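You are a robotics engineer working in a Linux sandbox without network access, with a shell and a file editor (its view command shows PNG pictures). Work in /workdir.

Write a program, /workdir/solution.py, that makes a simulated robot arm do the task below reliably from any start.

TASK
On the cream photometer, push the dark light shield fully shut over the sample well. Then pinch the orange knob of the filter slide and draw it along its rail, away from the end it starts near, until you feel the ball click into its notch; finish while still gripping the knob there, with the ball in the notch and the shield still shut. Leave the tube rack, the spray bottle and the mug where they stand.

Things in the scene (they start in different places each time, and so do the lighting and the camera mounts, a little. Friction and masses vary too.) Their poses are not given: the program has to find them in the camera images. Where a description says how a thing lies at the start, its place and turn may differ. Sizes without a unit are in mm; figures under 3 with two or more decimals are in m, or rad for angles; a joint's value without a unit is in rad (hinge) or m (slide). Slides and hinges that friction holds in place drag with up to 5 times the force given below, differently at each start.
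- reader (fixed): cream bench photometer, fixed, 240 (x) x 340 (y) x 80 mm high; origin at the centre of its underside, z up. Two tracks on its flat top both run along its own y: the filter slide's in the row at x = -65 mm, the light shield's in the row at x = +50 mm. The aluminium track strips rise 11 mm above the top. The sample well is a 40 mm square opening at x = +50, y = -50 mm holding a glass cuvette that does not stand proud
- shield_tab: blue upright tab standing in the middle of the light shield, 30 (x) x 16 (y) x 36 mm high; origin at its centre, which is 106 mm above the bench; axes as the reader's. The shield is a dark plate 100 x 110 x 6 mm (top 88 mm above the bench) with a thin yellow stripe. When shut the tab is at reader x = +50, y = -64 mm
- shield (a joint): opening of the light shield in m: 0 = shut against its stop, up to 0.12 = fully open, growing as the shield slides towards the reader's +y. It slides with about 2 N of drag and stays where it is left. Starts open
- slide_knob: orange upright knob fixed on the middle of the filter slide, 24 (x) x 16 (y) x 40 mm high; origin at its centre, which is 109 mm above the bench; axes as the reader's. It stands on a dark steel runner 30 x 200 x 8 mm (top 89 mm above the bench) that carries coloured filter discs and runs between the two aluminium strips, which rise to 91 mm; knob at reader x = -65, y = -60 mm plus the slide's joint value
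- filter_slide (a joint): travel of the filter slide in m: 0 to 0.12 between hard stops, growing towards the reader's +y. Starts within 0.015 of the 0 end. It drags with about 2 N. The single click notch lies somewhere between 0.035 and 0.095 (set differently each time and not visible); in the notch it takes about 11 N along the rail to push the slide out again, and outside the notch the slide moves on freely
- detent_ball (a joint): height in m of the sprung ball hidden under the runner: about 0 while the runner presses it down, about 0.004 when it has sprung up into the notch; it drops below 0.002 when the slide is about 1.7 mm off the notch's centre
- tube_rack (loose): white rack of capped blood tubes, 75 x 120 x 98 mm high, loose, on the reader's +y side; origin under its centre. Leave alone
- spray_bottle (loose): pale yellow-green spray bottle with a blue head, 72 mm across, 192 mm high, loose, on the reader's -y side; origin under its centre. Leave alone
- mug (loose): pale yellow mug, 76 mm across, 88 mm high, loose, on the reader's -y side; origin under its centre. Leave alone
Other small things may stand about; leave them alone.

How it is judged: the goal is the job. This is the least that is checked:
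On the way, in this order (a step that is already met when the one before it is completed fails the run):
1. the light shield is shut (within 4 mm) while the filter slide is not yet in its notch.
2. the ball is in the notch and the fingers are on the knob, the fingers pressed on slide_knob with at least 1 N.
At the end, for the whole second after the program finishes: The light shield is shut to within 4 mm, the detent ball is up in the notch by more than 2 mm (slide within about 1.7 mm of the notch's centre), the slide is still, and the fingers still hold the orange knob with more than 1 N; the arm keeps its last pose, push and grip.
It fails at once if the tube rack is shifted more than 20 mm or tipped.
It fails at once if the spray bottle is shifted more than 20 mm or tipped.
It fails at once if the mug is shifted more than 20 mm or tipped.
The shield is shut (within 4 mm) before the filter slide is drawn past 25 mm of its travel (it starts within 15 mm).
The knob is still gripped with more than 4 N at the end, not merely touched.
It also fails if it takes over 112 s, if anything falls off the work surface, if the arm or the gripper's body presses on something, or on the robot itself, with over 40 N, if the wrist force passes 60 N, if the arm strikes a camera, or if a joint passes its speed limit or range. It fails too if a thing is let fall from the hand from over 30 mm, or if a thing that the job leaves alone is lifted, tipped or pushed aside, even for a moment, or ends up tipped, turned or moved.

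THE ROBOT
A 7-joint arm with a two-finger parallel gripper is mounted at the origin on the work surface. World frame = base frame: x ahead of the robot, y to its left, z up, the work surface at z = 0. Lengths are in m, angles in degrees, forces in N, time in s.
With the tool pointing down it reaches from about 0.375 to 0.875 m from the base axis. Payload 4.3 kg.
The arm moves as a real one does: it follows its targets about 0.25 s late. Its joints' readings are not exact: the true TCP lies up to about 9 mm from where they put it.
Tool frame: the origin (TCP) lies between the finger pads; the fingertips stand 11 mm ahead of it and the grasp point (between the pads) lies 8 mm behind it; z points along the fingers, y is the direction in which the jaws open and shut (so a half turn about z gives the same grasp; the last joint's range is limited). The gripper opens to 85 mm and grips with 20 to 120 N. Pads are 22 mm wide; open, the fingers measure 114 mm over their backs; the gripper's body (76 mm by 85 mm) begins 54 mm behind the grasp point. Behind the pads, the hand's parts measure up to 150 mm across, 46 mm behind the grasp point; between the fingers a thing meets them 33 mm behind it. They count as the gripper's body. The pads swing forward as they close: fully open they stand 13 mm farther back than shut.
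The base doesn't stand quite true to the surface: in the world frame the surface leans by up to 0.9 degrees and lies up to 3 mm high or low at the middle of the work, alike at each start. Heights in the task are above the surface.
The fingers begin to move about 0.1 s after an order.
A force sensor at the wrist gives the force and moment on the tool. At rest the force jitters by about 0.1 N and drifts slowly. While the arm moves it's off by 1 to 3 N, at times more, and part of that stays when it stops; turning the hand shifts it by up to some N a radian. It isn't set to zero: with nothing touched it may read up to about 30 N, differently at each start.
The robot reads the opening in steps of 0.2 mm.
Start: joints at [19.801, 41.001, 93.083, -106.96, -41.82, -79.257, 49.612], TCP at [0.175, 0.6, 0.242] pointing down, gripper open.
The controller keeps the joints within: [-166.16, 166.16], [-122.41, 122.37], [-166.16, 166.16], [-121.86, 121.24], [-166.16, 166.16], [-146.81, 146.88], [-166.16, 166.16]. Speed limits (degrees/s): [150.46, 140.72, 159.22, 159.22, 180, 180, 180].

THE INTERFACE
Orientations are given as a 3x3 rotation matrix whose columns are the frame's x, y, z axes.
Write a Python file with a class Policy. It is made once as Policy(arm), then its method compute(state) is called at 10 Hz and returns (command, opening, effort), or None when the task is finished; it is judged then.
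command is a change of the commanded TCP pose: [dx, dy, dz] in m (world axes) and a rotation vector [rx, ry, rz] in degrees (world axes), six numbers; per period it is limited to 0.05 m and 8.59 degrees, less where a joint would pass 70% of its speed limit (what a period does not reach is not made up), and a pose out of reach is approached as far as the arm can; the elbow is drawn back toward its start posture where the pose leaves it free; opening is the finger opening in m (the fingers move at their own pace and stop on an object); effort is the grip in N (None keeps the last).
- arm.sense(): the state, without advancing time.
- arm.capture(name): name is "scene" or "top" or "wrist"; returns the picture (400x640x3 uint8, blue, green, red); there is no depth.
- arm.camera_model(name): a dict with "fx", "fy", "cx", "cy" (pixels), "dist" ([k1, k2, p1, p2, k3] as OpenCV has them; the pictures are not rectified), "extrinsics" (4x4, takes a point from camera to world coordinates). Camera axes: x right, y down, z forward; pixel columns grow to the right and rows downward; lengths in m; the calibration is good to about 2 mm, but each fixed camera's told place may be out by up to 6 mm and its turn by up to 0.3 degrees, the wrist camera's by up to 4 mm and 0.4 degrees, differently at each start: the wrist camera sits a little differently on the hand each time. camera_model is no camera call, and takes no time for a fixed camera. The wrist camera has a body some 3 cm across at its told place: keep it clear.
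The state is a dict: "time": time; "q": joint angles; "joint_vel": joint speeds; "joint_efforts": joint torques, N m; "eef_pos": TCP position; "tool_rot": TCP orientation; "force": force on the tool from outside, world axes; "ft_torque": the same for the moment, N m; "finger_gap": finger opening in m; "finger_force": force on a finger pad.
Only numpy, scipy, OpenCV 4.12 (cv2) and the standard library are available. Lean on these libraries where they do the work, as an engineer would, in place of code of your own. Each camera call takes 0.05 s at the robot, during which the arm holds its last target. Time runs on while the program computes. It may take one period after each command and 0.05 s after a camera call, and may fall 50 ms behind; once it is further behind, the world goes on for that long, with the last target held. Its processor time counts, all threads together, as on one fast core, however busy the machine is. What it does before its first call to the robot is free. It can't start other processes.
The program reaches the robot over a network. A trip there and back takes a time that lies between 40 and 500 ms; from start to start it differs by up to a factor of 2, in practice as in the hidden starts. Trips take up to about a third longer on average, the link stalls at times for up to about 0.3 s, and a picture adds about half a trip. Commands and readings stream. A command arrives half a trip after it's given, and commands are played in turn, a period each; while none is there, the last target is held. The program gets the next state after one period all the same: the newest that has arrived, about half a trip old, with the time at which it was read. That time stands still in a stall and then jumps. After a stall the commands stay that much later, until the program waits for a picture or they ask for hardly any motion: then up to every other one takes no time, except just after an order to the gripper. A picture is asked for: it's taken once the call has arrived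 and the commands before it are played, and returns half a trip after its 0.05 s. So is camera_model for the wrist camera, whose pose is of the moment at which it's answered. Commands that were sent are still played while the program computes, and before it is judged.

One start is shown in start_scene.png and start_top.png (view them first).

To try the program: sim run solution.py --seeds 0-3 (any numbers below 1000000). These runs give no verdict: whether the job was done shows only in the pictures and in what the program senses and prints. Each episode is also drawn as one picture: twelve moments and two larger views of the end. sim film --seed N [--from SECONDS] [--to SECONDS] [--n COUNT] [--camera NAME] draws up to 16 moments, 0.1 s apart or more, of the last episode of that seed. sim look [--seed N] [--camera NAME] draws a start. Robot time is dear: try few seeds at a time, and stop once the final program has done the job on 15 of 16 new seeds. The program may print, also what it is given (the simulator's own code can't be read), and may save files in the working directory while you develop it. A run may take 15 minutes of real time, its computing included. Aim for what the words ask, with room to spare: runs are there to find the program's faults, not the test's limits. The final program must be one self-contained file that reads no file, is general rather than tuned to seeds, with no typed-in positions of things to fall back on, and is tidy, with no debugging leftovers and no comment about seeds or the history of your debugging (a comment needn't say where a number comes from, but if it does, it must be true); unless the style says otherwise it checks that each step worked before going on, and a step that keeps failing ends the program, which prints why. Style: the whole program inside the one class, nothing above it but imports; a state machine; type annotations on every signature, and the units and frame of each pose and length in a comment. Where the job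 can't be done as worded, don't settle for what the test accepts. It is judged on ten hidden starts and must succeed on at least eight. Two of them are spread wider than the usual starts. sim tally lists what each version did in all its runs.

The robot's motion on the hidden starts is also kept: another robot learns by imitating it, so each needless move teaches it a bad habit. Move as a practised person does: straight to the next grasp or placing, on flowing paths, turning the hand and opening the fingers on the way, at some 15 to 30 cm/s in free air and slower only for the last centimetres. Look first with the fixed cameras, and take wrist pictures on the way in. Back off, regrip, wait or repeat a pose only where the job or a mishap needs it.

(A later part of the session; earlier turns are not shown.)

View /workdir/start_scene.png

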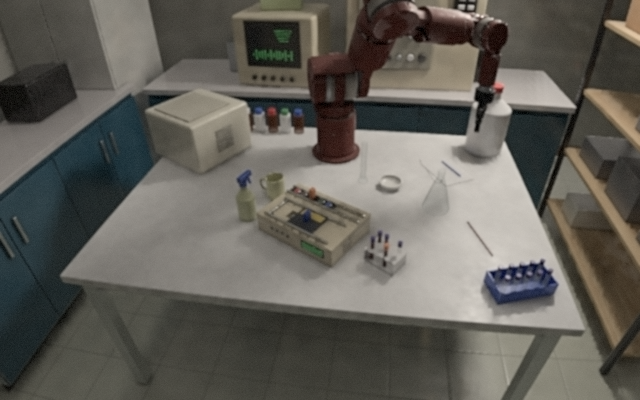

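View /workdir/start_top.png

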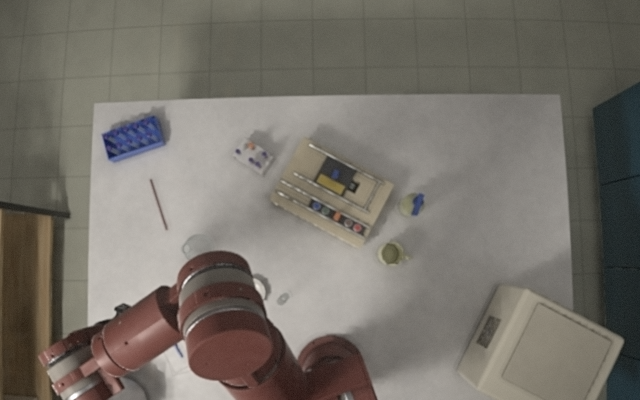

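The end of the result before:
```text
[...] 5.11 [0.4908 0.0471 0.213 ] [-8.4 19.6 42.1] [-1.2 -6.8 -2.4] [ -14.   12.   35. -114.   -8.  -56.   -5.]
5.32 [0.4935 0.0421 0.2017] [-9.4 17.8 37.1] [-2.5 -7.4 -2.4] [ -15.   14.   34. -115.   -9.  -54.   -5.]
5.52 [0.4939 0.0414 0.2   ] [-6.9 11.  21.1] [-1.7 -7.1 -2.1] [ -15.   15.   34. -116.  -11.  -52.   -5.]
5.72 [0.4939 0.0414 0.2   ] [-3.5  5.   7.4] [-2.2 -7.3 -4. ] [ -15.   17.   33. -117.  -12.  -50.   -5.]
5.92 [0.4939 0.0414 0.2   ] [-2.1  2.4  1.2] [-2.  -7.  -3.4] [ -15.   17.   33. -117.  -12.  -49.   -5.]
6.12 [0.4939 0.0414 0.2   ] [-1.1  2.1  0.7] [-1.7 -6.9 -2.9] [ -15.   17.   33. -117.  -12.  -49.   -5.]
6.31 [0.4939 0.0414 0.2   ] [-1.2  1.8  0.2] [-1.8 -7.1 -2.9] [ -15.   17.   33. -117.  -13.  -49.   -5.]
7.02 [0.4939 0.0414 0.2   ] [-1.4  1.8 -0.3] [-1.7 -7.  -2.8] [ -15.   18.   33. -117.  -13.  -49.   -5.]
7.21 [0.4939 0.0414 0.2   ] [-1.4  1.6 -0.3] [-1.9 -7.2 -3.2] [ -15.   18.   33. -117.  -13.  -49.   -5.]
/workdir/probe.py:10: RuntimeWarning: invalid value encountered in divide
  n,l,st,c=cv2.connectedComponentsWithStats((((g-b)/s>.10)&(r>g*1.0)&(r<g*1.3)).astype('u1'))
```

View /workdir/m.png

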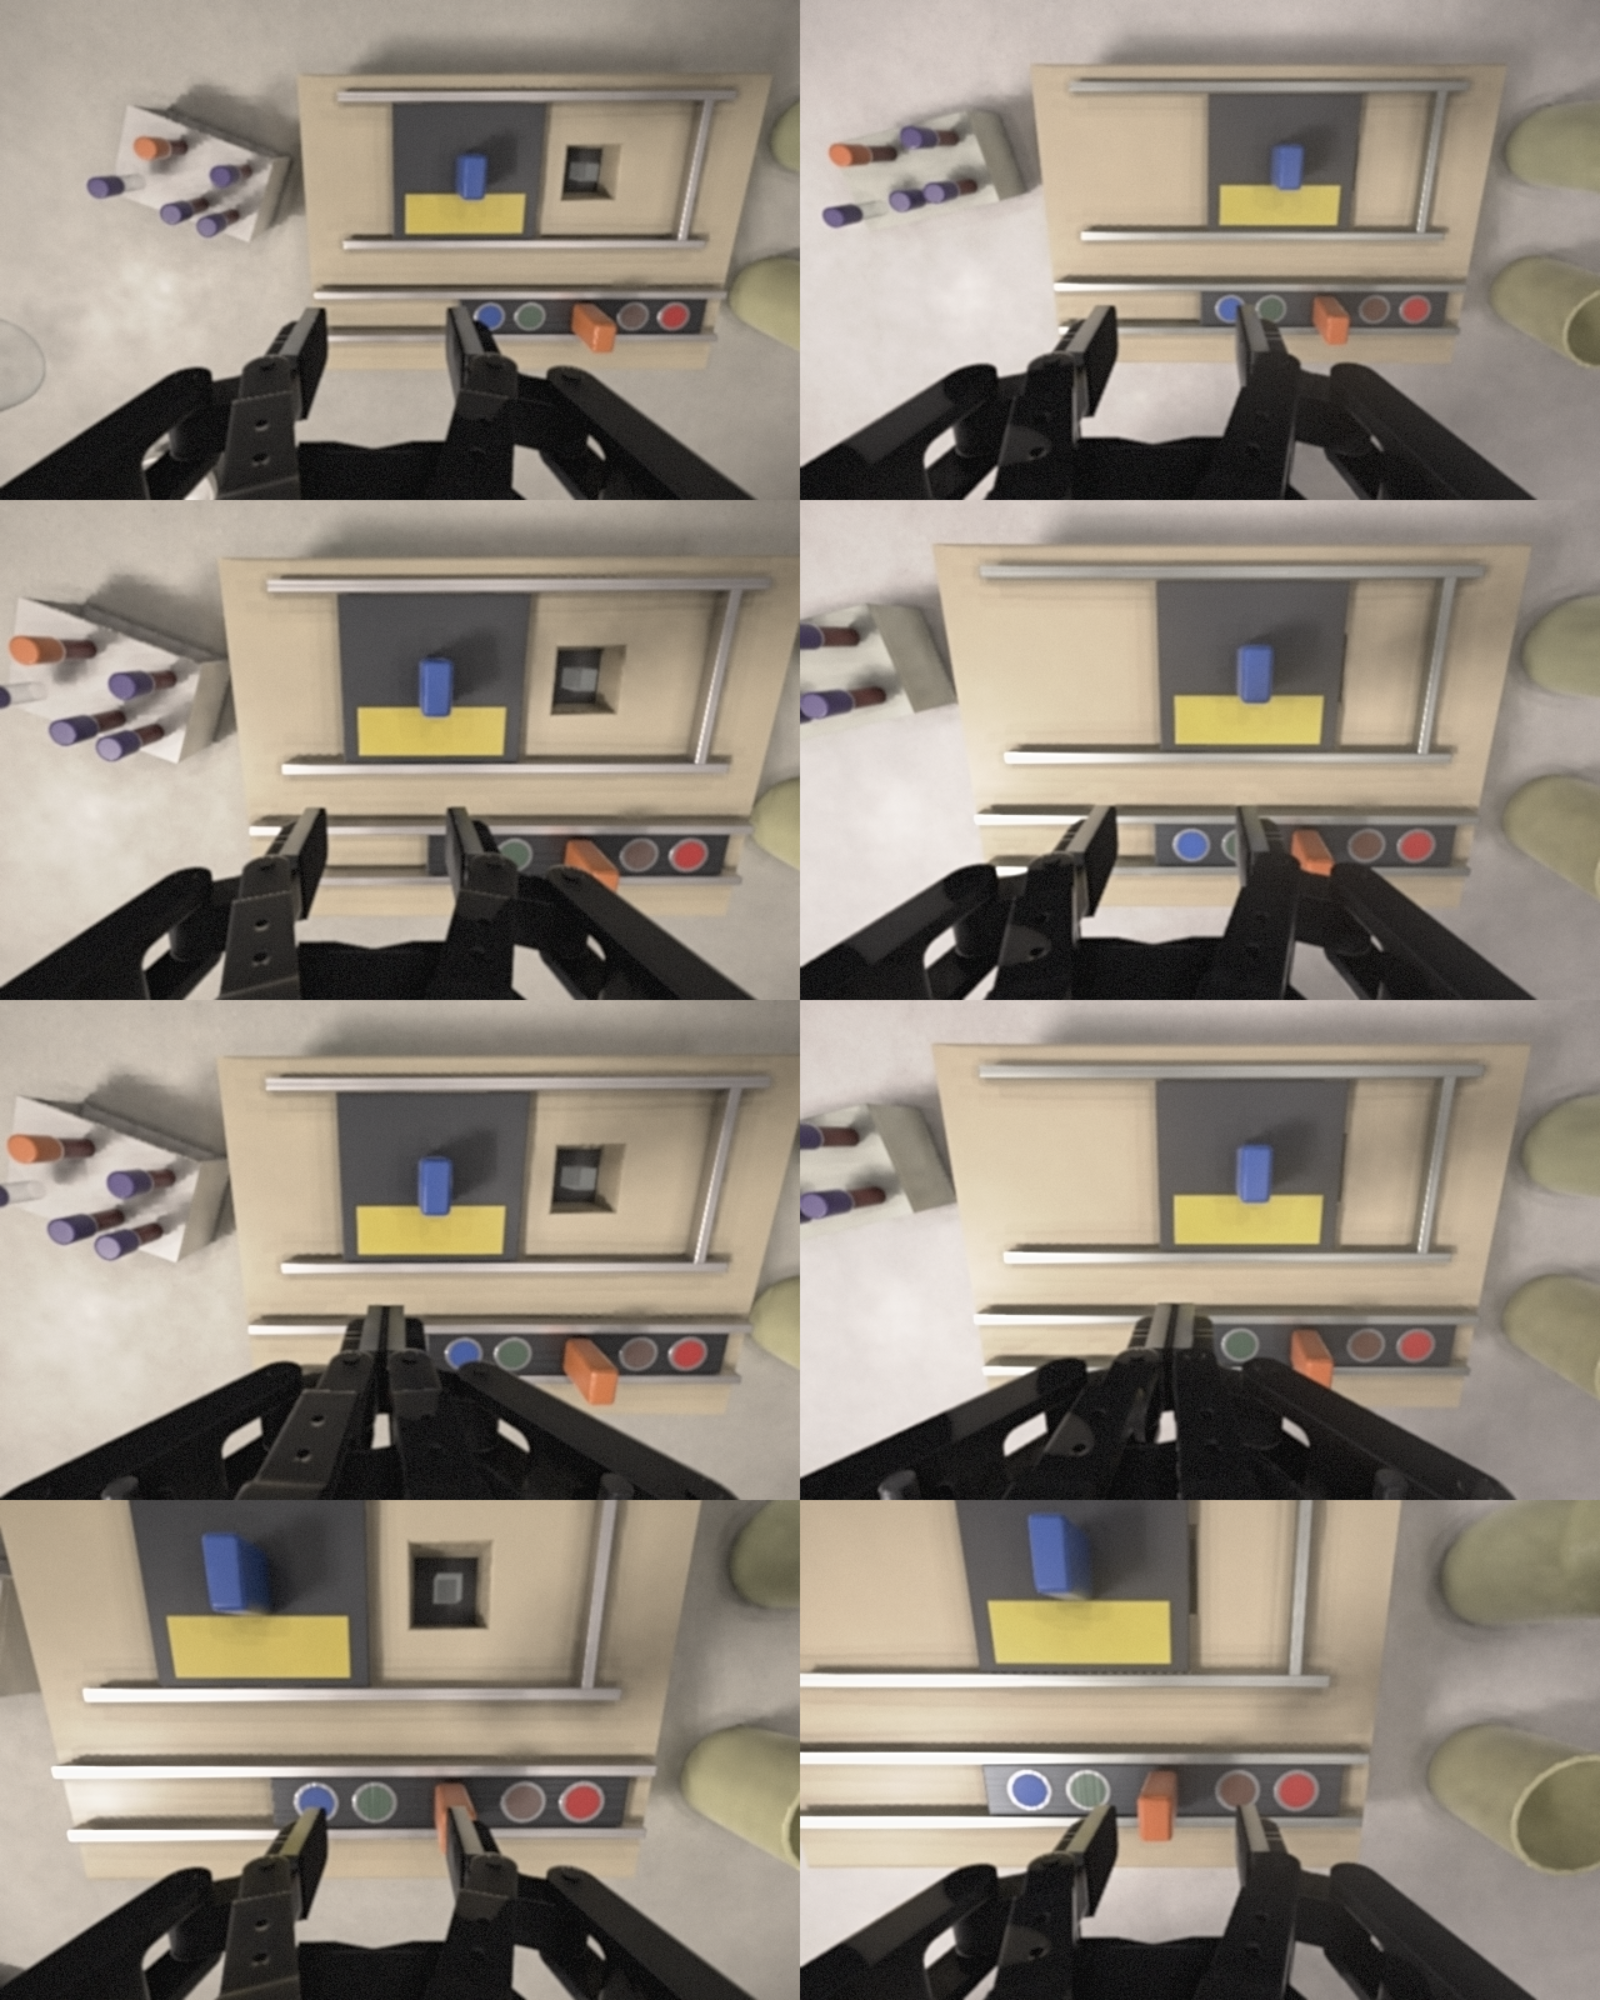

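```bash
cd /workdir; cat > vis.py <<'E'
import cv2
import numpy as np
from scipy.ndimage import gaussian_filter1d
from scipy.optimize import least_squares
from scipy.spatial.transform import Rotation


class Policy:
    # Photometer geometry: m, reader frame.
    BODY_TOP = np.array([0.0, 0.0, 0.080])
    BODY_HALF = (0.120, 0.170)
    PLATE_TOP = np.array([0.050, -0.064, 0.088])   # with the shield shut
    PLATE_HALF = (0.050, 0.055)
    STRIPE_TOP = np.array([0.020, -0.064, 0.0885])  # with the shield shut
    STRIPE_HALF = (0.016, 0.045)
    TAB = np.array([0.050, -0.064, 0.106])         # centre, with the shield shut
    TAB_HALF = np.array([0.015, 0.008, 0.018])
    RUNNER_TOP = np.array([-0.065, -0.060, 0.089])  # with the slide at 0
    RUNNER_HALF = (0.015, 0.100)
    KNOB = np.array([-0.065, -0.060, 0.109])       # centre, with the slide at 0
    KNOB_HALF = np.array([0.012, 0.008, 0.020])
    TRAVEL = 0.120
    SLIDE_START = 0.0075
    CELL = 0.004

    # ------------------------------------------------------------------ vision

    @staticmethod
    def project(points: np.ndarray, camera: dict) -> np.ndarray:
        """Pixels (..., 2) at which points (..., 3; m, world) appear."""
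        pose = camera["extrinsics"]
        local = (points - pose[:3, 3]) @ pose[:3, :3]  # m, camera frame
        x, y = local[..., 0] / local[..., 2], local[..., 1] / local[..., 2]
        # Spelt out because cv2.projectPoints also builds a Jacobian, too slow for whole maps.
        k1, k2, p1, p2, k3 = camera["dist"]
        r2 = x * x + y * y
        radial = 1 + r2 * (k1 + r2 * (k2 + r2 * k3))
        u = x * radial + 2 * p1 * x * y + p2 * (r2 + 2 * x * x)
        v = y * radial + 2 * p2 * x * y + p1 * (r2 + 2 * y * y)
        return np.stack([u * camera["fx"] + camera["cx"], v * camera["fy"] + camera["cy"]], -1)

    def sample(self, image: np.ndarray, camera: dict, points: np.ndarray) -> np.ndarray:
        """Image values at a grid of points (rows, columns, 3; m, world)."""
        pixels = self.project(points, camera).astype(np.float32)
        return cv2.remap(image, pixels, None, cv2.INTER_LINEAR, borderMode=cv2.BORDER_REPLICATE)

    def to_world(self, points: np.ndarray) -> np.ndarray:
        """Points (m) from the reader frame to the world frame."""
        return self.origin + np.asarray(points) @ self.axes.T

    def to_reader(self, points: np.ndarray) -> np.ndarray:
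        """Points (m) from the world frame to the reader frame."""
        return (points - self.origin) @ self.axes

    def shield_template(self, yaw: float) -> np.ndarray:
        """Plan view of the shield on the cream top, turned by yaw (rad about world z)."""
        reach = np.arange(-18, 19) * self.CELL  # m, world axes, from the tab
        x, y = np.meshgrid(reach, reach)
        across = x * np.cos(yaw) + y * np.sin(yaw) + self.TAB[0]  # m, reader x
        along = y * np.cos(yaw) - x * np.sin(yaw)                 # m, reader y from the tab
        template = np.full(x.shape + (3,), (140, 165, 178), np.float32)
        for centre, half, colour in ((self.PLATE_TOP, self.PLATE_HALF, (70, 70, 70)),
                                     (self.STRIPE_TOP, self.STRIPE_HALF, (75, 160, 180)),
                                     (self.TAB, self.TAB_HALF, (140, 85, 65))):
            template[(abs(across - centre[0]) <= half[0]) & (abs(along) <= half[1])] = colour
        return cv2.GaussianBlur(template, (0, 0), 1.0)

    def match_shield(self, image: np.ndarray, camera: dict, low: np.ndarray, high: np.ndarray,
                     yaws: np.ndarray) -> tuple[float, np.ndarray, float]:
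        """Best match of the shield between the corners low and high (m, world x and y).

        Returns the correlation, the centre of the plate's top (m, world) and the yaw (rad).
        """
        x, y = np.meshgrid(np.arange(low[0], high[0], self.CELL),
                           np.arange(low[1], high[1], self.CELL))
        grid = np.dstack([x, y, np.full_like(x, self.PLATE_TOP[2])])
        opponent = np.array([[0.2, 0.2, 0.2], [-1.0, 0.5, 0.5]])  # BGR to brightness, yellowness
        plan = cv2.transform(self.sample(image, camera, grid), opponent)
        matches = []
        for yaw in yaws:
            template = cv2.transform(self.shield_template(yaw), opponent)
            _, score, _, (column, row) = cv2.minMaxLoc(
                cv2.matchTemplate(plan, template, cv2.TM_CCOEFF_NORMED))
            margin = len(template) // 2
            matches.append((score, grid[row + margin, column + margin], yaw))
        return max(matches, key=lambda match: match[0])

    @staticmethod
    def cues(image: np.ndarray) -> dict[str, np.ndarray]:
        """For each colour, a map that is higher on a part of that colour than around it."""
        blue, green, red = cv2.split(cv2.GaussianBlur(image, (0, 0), 0.8))
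        total = blue + green + red + 30
        level = total / np.median(total[::8, ::8])
        return {"cream": 8 * (red - blue) / total,
                "dark": -level,
                "yellow": level,
                "orange": 5 * np.minimum(red - green, 2 * (green - blue)) / total}

    def locate_coarsely(self, image: np.ndarray, camera: dict) -> bool:
        """Find the photometer anywhere in the arm's reach, from its shield and its knob."""
        _, plate, yaw = self.match_shield(image, camera, np.array([0.2, -0.6]), np.array([1.05, 0.6]),
                                          np.radians(np.arange(-180, 180, 15)))
        score, plate, yaw = self.match_shield(image, camera, plate[:2] - 0.1, plate[:2] + 0.1,
                                              yaw + np.radians(np.arange(-12, 12.1, 1.5)))
        self.axes = Rotation.from_euler("z", yaw).as_matrix()
        self.slide = self.SLIDE_START
        openings = np.arange(-0.01, self.TRAVEL + 0.02, 0.002)
        aside, back = np.meshgrid(np.linspace(-0.012, 0.012, 7), -openings)
        knobs = self.KNOB - self.PLATE_TOP + np.dstack([aside, back + self.slide, 0 * back])
        orange = self.sample(self.cues(image)["orange"], camera, plate + knobs @ self.axes.T).mean(1)
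        self.shield = openings[gaussian_filter1d(orange, 2).argmax()]
        self.origin = plate - self.axes @ (self.PLATE_TOP + [0, self.shield, 0])
        self.dbg=(score,orange.max(),np.median(orange))
        return score > 0.6 and orange.max() - np.median(orange) > 0.15

    def model_edges(self) -> tuple[np.ndarray, np.ndarray, np.ndarray, np.ndarray]:
        """Points on the outlines of the body, plate, stripe and runner.

        Returns the points (m, reader frame, both joints at 0), their outward normals,
        whether each rides on (shield, slide), and the colour on its inner side.
        """
        rows = []
        for centre, half, rides, colour, sides in (
                (self.BODY_TOP, self.BODY_HALF, (0, 0), "cream", (0, 1)),
                (self.PLATE_TOP, self.PLATE_HALF, (1, 0), "dark", (1,)),
                (self.STRIPE_TOP, self.STRIPE_HALF, (1, 0), "yellow", (0, 1)),
                (self.RUNNER_TOP, self.RUNNER_HALF, (0, 1), "dark", (1,))):
            for axis in sides:
                span = half[1 - axis] - 0.005
                for offset in np.linspace(-span, span, max(8, int(span / 0.004))):
                    for normal in (np.eye(3)[axis], -np.eye(3)[axis]):
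                        point = centre + normal * half[axis] + np.eye(3)[1 - axis] * offset
                        rows.append((point, normal, rides, colour))
        return tuple(np.array(column) for column in zip(*rows))

    def fit_edges(self, image: np.ndarray, camera: dict) -> bool:
        """Refine the reader's pose and both joint values on the edges in a wrist picture."""
        cues = self.cues(image)
        hand = cv2.dilate((cv2.blur(image.max(2), (3, 3)) < 0.2 * np.median(image[::8, ::8])).astype(np.uint8), np.ones((9, 9)))
        points, normals, rides, colours = self.model_edges()

        def rotation(p: np.ndarray) -> np.ndarray:
            return Rotation.from_euler("ZYX", p[3:6]).as_matrix()

        def placed(p: np.ndarray) -> np.ndarray:
            return p[:3] + (points + np.outer(rides @ p[6:], [0, 1, 0])) @ rotation(p).T

        def residuals(p: np.ndarray) -> np.ndarray:
            misses = ((self.project(placed(p), camera) - found) * across).sum(1)  # pixels
            return np.r_[misses[seen], (p - first) / spread]

        # Origin (m, world); yaw, pitch, roll (rad); shield and slide (m).
        fit = first = np.r_[self.origin, Rotation.from_matrix(self.axes).as_euler("ZYX"), self.shield, self.slide]
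        spread = np.array([0.05, 0.05, 0.02, 0.2, 0.01, 0.01, 0.05, 0.05])
        index = np.arange(len(points))
        for reach in (0.016, 0.006, 0.003):  # m, searched to either side of an edge
            offsets = np.arange(-reach, reach, 0.0004)
            lines = placed(fit)[:, None] + offsets[:, None] * (normals @ rotation(fit).T)[:, None]
            fall = np.zeros(lines.shape[:2])
            for colour in set(colours):
                profile = self.sample(cues[colour], camera, lines[colours == colour])
                fall[colours == colour] = -gaussian_filter1d(profile, 2, axis=1, order=1, mode="nearest")
            fall[self.sample(hand, camera, lines) > 0] = 0
            pixels = self.project(lines, camera)
            found = pixels[index, fall.argmax(1)]
            tangent = self.project(placed(fit) + 0.001*np.cross(normals,[0,0,1]) @ rotation(fit).T, camera) - self.project(placed(fit),camera)
            across = tangent[:, ::-1] * [1, -1] / np.linalg.norm(tangent, axis=1, keepdims=True)
            seen = (fall.max(1) > 0.012) & (found > 4).all(1) & (found < np.array(image.shape[1::-1]) - 5).all(1)
            fit = least_squares(residuals, fit, loss="cauchy", f_scale=250 * reach, x_scale=spread, max_nfev=12).x
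        agree = np.zeros(len(points), bool)
        agree[seen] = abs(residuals(fit)[:seen.sum()]) < 1.5
        self.dbg=(found,seen,agree,self.project(placed(fit),camera),residuals(fit)[:seen.sum()],fit)
        self.origin, self.axes, self.shield, self.slide = fit[:3], rotation(fit), fit[6], fit[7]
        return True
E
cat > t4.py <<'E'
from vis import *
import pickle,glob,time
np.set_printoptions(precision=2,suppress=True,linewidth=200); cv2.setNumThreads(1)
P=Policy(); cam=pickle.load(open(glob.glob('data/probe_*')[0],'rb'))['top'][1]
for i in range(1,9):
    t=time.process_time(); ok=P.locate_coarsely(cv2.imread(f'pics/look_{i}.png').astype('f4'),cam); print(ok,P.origin*1e3,np.degrees(np.arctan2(P.axes[1,0],P.axes[0,0])),P.shield,P.dbg,time.process_time()-t)
C=[]
for f in sorted(glob.glob('data/fly*')):
    log,p=pickle.load(open(f,'rb')); P.locate_coarsely(p[0][0].astype('f4'),p[0][1]); print('top',P.origin*1e3,P.shield); R=[]
    for k,(im,m,a,b) in enumerate(p[1:]):
        I=im.astype('f4');t=time.process_time()
        if k==0:
            pl=P.to_world(P.PLATE_TOP+[0,P.shield,0]); sc,q,y=P.match_shield(I,m,pl[:2]-.12,pl[:2]+.12,[np.arctan2(P.axes[1,0],P.axes[0,0])]); P.origin=P.origin+q-pl; print(sc,(q-pl)*1e3)
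        P.fit_edges(I,m); found,seen,agree,pr,res,fit=P.dbg
        print(fit[:3]*1e3,np.degrees(fit[3:6]),fit[6:]*1e3,seen.sum(),agree.sum(),round(time.process_time()-t,3))
        pts,n,rd,col=P.model_edges(); r=np.full(len(pts),np.nan); r[seen]=res
        keys=[(c,tuple(x.astype(int).tolist()[:2]),int(y[1])) for c,x,y in zip(col.tolist(),n,rd)]
        print('    ',[(kk[0][0],kk[1],round(float(np.nanmedian(r[[x==kk for x in keys]])),1)) for kk in dict.fromkeys(keys)])
        v=cv2.resize(im,None,fx=1.5,fy=1.5)
        for q,s,a in zip(found,seen,agree):
            if s: cv2.circle(v,tuple(((q+.5)*1.5).astype(int).tolist()),2,(0,255,0) if a else (0,0,255),-1)
        for c,h,j in((P.TAB,P.TAB_HALF,P.shield),(P.KNOB,P.KNOB_HALF,P.slide)):
            B=np.array([[x,y,z] for x in(-1,1) for y in(-1,1) for z in(-1,1)])*h+c+[0,j,0]
            cv2.polylines(v,[cv2.convexHull(((P.project(P.to_world(B),m)+.5)*1.5).astype('i4'))],True,(255,255,0))
        if k!=2:R.append(v)
    C.append(np.vstack(R))
cv2.imwrite('m.png',np.hstack(C))
E
python3 -W ignore t4.py
```

View /workdir/m.png

```text
True [600.69 -72.55   0.  ] 3.0000000000000004 0.114 (0.9339796304702759, np.float32(0.56129616), np.float32(0.07919895)) 0.26214467399999997
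True [509.7   11.12   0.  ] 29.999999999999996 0.049999999999999996 (0.94195157289505, np.float32(0.56412566), np.float32(0.109537855)) 0.24764984199999995
True [505.47  52.85   0.  ] -7.499999999999999 0.10200000000000001 (0.8900360465049744, np.float32(0.54570466), np.float32(0.059597928)) 0.24657363899999996
True [650. -70.   0.] 0.0 0.058 (0.9209997653961182, np.float32(0.58958626), np.float32(0.0743192)) 0.24718884099999983
True [593.98  -6.16   0.  ] -13.5 0.07 (0.8638761043548584, np.float32(0.51626265), np.float32(0.048122726)) 0.24516063399999988
True [638.2  141.75   0.  ] -11.999999999999996 0.126 (0.9231739640235901, np.float32(0.553621), np.float32(0.057257175)) 0.24817033000000022
True [620.87 -21.47   0.  ] -22.5 0.056 (0.909127950668335, np.float32(0.46934295), np.float32(0.063978605)) 0.24750774100000017
True [572.14  -2.43   0.  ] -42.0 0.08 (0.8439480066299438, np.float32(0.5561557), np.float32(0.046799127)) 0.24632707900000028
top [600.69 -72.55   0.  ] 0.114
0.862935483455658 [-12.   4.   0.]
[594.46 -66.77   4.58] [ 3.99 -0.86  0.53] [111.23   8.68] 182 159 0.076
     [('c', (1, 0), 0.1), ('c', (-1, 0), -0.0), ('c', (0, 1), -0.4), ('c', (0, -1), -0.2), ('d', (0, 1), 0.3), ('d', (0, -1), -2.0), ('y', (1, 0), 0.8), ('y', (-1, 0), 0.9), ('y', (0, 1), -0.5), ('y', (0, -1), 0.5), ('d', (0, 1), 0.0), ('d', (0, -1), 0.1)]
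[594.83 -66.61   3.8 ] [ 4.18 -0.67  0.42] [111.25   8.39] 164 151 0.065
     [('c', (1, 0), -0.1), ('c', (-1, 0), -0.1), ('c', (0, 1), -0.4), ('c', (0, -1), -0.1), ('d', (0, 1), 1.0), ('d', (0, -1), -1.0), ('y', (1, 0), 1.0), ('y', (-1, 0), 1.0), ('y', (0, 1), -0.1), ('y', (0, -1), 0.5), ('d', (0, 1), 0.1), ('d', (0, -1), 0.6)]
[594.57 -66.93   3.46] [ 4.07 -0.76  0.01] [110.54   8.21] 149 128 0.071
     [('c', (1, 0), -0.2), ('c', (-1, 0), -0.0), ('c', (0, 1), -1.4), ('c', (0, -1), -0.0), ('d', (0, 1), 0.3), ('d', (0, -1), -2.4), ('y', (1, 0), 1.1), ('y', (-1, 0), 0.9), ('y', (0, 1), -0.7), ('y', (0, -1), 0.2), ('d', (0, 1), 2.6), ('d', (0, -1), 0.0)]
[594.25 -67.51   4.12] [ 4.   -0.22  0.49] [111.16   8.47] 114 100 0.075
     [('c', (1, 0), nan), ('c', (-1, 0), -0.2), ('c', (0, 1), -0.4), ('c', (0, -1), -0.2), ('d', (0, 1), 1.0), ('d', (0, -1), -0.2), ('y', (1, 0), 2.6), ('y', (-1, 0), 0.7), ('y', (0, 1), -0.2), ('y', (0, -1), 0.4), ('d', (0, 1), -0.1), ('d', (0, -1), 0.0)]
top [506.33  26.69   0.  ] 0.052
0.8854318261146545 [-4. -4.  0.]
[505.04  22.     2.12] [29.24 -0.68 -0.07] [52.67  8.56] 190 173 0.069
     [('c', (1, 0), 0.1), ('c', (-1, 0), -0.1), ('c', (0, 1), -0.1), ('c', (0, -1), -0.1), ('d', (0, 1), 0.3), ('d', (0, -1), -1.3), ('y', (1, 0), 0.7), ('y', (-1, 0), 1.0), ('y', (0, 1), -0.5), ('y', (0, -1), 0.4), ('d', (0, 1), 0.1), ('d', (0, -1), 0.4)]
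[504.7   22.38   1.77] [29.3  -0.52 -0.19] [52.13  8.24] 173 144 0.061
     [('c', (1, 0), -0.2), ('c', (-1, 0), 0.1), ('c', (0, 1), -0.3), ('c', (0, -1), -0.0), ('d', (0, 1), 0.4), ('d', (0, -1), -1.5), ('y', (1, 0), 0.8), ('y', (-1, 0), 1.7), ('y', (0, 1), -0.6), ('y', (0, -1), 0.6), ('d', (0, 1), 0.2), ('d', (0, -1), 0.2)]
[504.74  22.36   1.73] [29.32 -0.45 -0.21] [52.15  8.43] 163 142 0.061
     [('c', (1, 0), 0.2), ('c', (-1, 0), -0.0), ('c', (0, 1), -0.2), ('c', (0, -1), -0.1), ('d', (0, 1), 0.5), ('d', (0, -1), -1.7), ('y', (1, 0), 0.8), ('y', (-1, 0), 1.2), ('y', (0, 1), -0.5), ('y', (0, -1), 0.5), ('d', (0, 1), 0.6), ('d', (0, -1), -0.0)]
[504.22  21.63  -0.14] [28.96  0.2   0.62] [54.38  3.93] 104 91 0.074
     [('c', (1, 0), nan), ('c', (-1, 0), -0.1), ('c', (0, 1), 0.1), ('c', (0, -1), 0.2), ('d', (0, 1), 0.3), ('d', (0, -1), -4.0), ('y', (1, 0), 0.5), ('y', (-1, 0), 1.9), ('y', (0, 1), -0.9), ('y', (0, -1), -0.1), ('d', (0, 1), nan), ('d', (0, -1), -0.0)]
```

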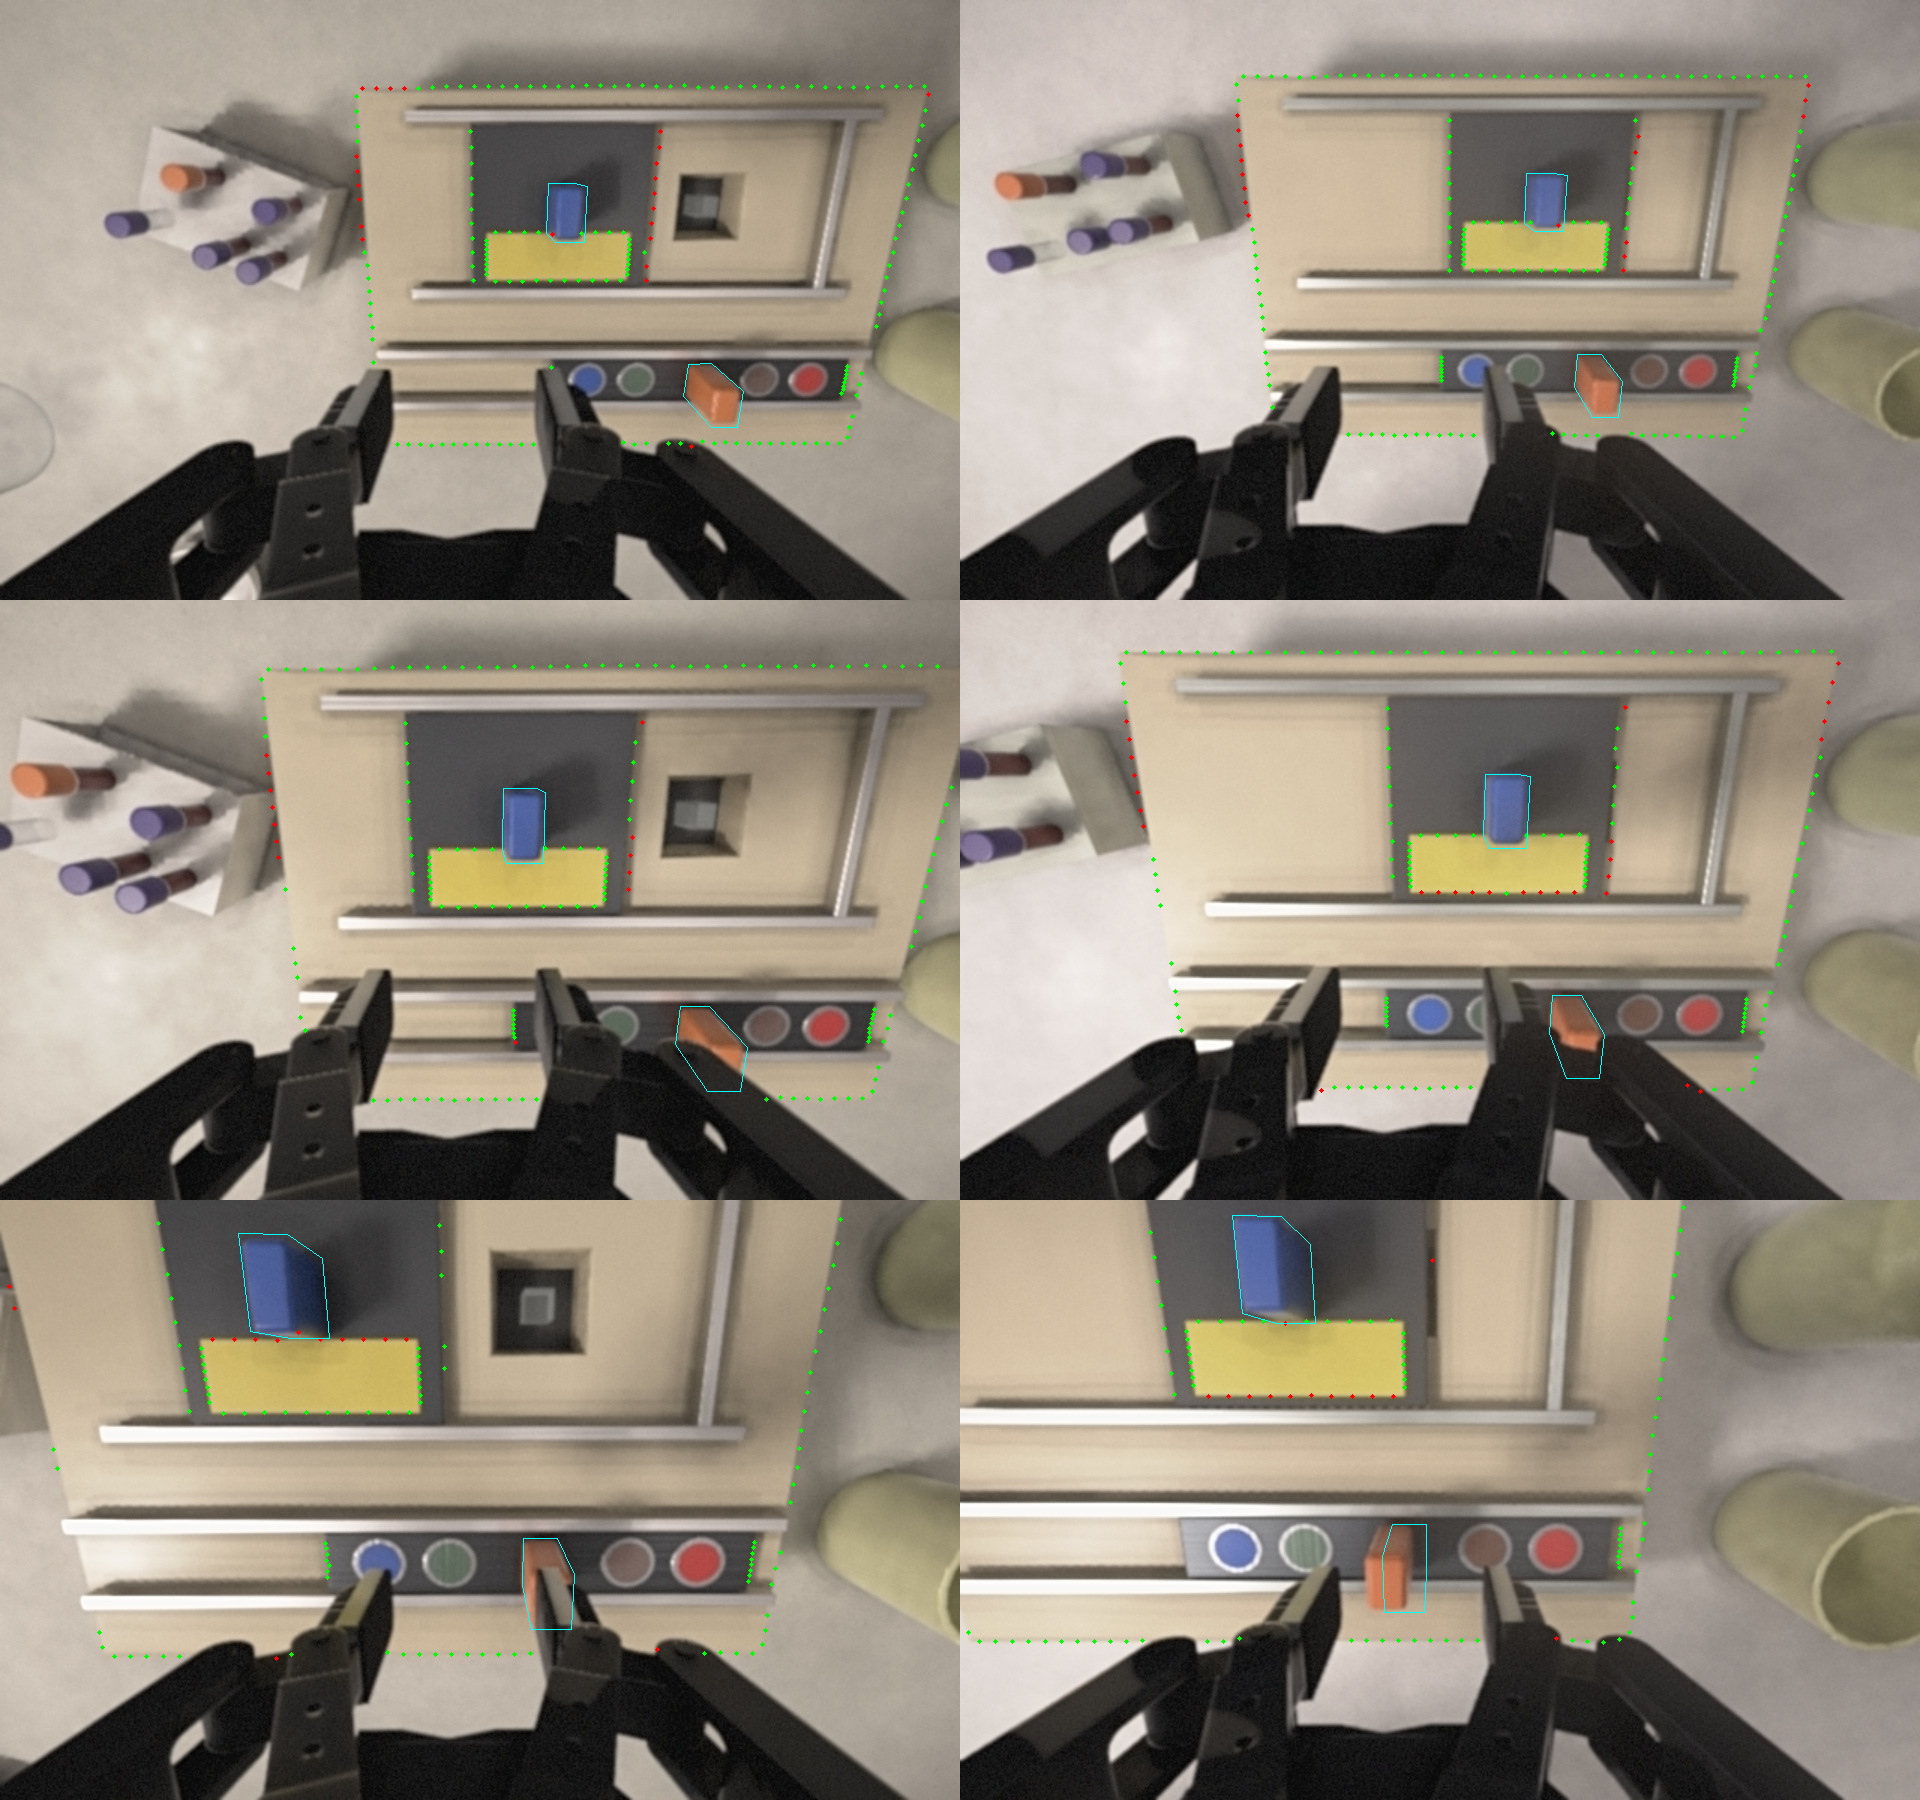

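```bash
cd /workdir; python3 - <<'E'
s=open('vis.py').read()
s=s.replace("STRIPE_HALF = (0.016","STRIPE_HALF = (0.015")
s=s.replace('''                (self.PLATE_TOP, self.PLATE_HALF, (1, 0), "dark", (1,)),\n''','')
open('vis.py','w').write(s)
open('probe2.py','w').write(s+'''
    def knob(s,I,m):
        o=s.cues(I)["orange"]; c=s.project(s.to_world(s.KNOB+[0,.0075,0]),m)
        n,l,st,ce=cv2.connectedComponentsWithStats((o>.55).astype('u1'))
        k=max((k for k in range(1,n) if np.linalg.norm(ce[k]-c)<40),key=lambda k:st[k,4])
        r=least_squares(lambda d:s.project(s.to_world(s.KNOB+[d[0],d[1],0]),m)-ce[k],[0,0.01]).x; print('knob',r,st[k]); return r
    def __init__(s, arm): s.arm=arm; s.g=s.run(); s.log=[]; s.pics=[]; s.op=.085; s.ph='a'
    def compute(s, st):
        import pickle
        s.st=st; r=next(s.g,None); s.log.append((st,s.p.copy(),s.ph))
        if r is None: pickle.dump((s.log,s.pics,s.origin,s.axes),open(f"data/mech_{int(s.pics[0][0].sum())}.pkl","wb"))
        return r
    def move(s,p,T,R=None,bulge=np.zeros(3)):
        R=s.R if R is None else R
        n=int(T*10); p0=s.p; rv=Rotation.from_matrix(R@s.R.T).as_rotvec(degrees=True); u=np.linspace(0,1,n+1); s.R=R; u=3*u*u-2*u**3
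        for k,v in zip(np.diff(u),u[1:]):
            q=p0+v*(p-p0)+4*v*(1-v)*bulge; d=q-s.p; s.p=q; yield np.r_[d,k*rv],s.op,40
    def step(s,d):
        d=s.axes@d; s.p=s.p+d; return np.r_[d,0,0,0],s.op,40
    def hold(s,n):
        for i in range(n): yield np.zeros(6),s.op,40
    def pic(s,n):
        im=s.arm.capture(n); a=s.arm.sense(); m=s.arm.camera_model(n); s.pics.append((im,m,a,s.arm.sense())); return im.astype('f4'),m
    def F(s): return s.st['force']@s.axes
    def run(s):
        s.p=s.st['eef_pos'].copy(); s.R=s.st['tool_rot']; W=s.to_world; D=np.diag([1,-1,-1.])
        s.locate_coarsely(*s.pic('top')); s.op=.04
        yield from s.move(W([0,-.064+s.shield+.02,.24]),3.5,s.axes@D,np.array([.06,.06,.02])); yield from s.hold(6)
        I,m=s.pic('wrist'); s.fit_edges(I,m); print(s.dbg[-1]); ty=-.064+s.shield
        yield from s.move(W([.05,ty,.15]),1,s.axes@D); yield from s.move(W([.05,ty,.113]),.7); yield from s.hold(5)
        s.ph='push'
        yield from s.move(W([.05,-.064-.012+.008,.113]),2); 
        for i in range(7): yield s.step([0,-.0002,0])
        f0=s.F()
        for i in range(40):
            yield s.step([0,-.0005,0])
            if s.F()[1]-f0[1]>10: break
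        yield from s.hold(5)
        yield from s.move(s.p+s.axes@[0,.012,0],.6); yield from s.hold(3); s.ph='b'
        yield from s.move(s.p+[0,0,.05],.6); yield from s.move(W([-.05,-.0525,.18]),1); yield from s.hold(6)
        I,m=s.pic('wrist'); s.shield=0; s.fit_edges(I,m); print(s.dbg[-1]); k=s.knob(I,m)
        yield from s.move(W([-.065,-.06+k[1],.115]),1); yield from s.hold(6); s.ph='draw'; yield from s.hold(2); f0=s.F(); s.op=0; yield from s.hold(12)
        for v,n in((.0006,int((.105-k[1])/.0006)),(-.0012,68)):
            for i in range(n):
                f=s.F()-f0
                if abs(f).max()>35: return
                yield s.step([f[0]*1e-5,v,f[2]*1e-5])
            yield from s.hold(8)
        s.pic('wrist')
''')
E
sim run probe2.py --seeds 2-3; python3 -c "import matplotlib; print(matplotlib.__version__)"
```

```text
seed 2: ran (23.64 s, 0.14 s of it while the program computed)
  peaks (forces smoothed over 0.04 s; joint_speed as a share of its limit): {'wrist_N': 60.18, 'joint_speed': 0.39}
  printed:
    [ 0.49717496  0.06254122  0.00144889 -0.06838107 -0.01197671 -0.01050153
      0.09348433  0.00421828]
    [ 0.49723507  0.06347361  0.00050365 -0.06641013 -0.01223988 -0.00690564
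      0.00107269  0.00437047]
    knob [-0.00312672  0.00577983] [ 299  215   29   49 1091]
seed 3: ran (38.83 s, 0.12 s of it while the program computed)
  peaks (forces smoothed over 0.04 s; joint_speed as a share of its limit): {'wrist_N': 44.97, 'joint_speed': 0.22}
  printed:
    [ 0.62919047 -0.03218909  0.00565859  0.07692619 -0.0062182   0.0117407
      0.05982592  0.01326628]
    [ 0.62932293 -0.03253388  0.00702682  0.07800789 -0.00875803 -0.00560073
      0.00090373  0.00908729]
    knob [-0.00124637  0.01232652] [ 289  214   26   52 1170]
seed 2 drawn, picture: /workdir/pics/film_7_2.png
seed 3 drawn, picture: /workdir/pics/film_7_3.png
2 run
Traceback (most recent call last):
  File "<string>", line 1, in <module>
    import matplotlib; print(matplotlib.__version__)
    ^^^^^^^^^^^^^^^^^
ModuleNotFoundError: No module named 'matplotlib'
```

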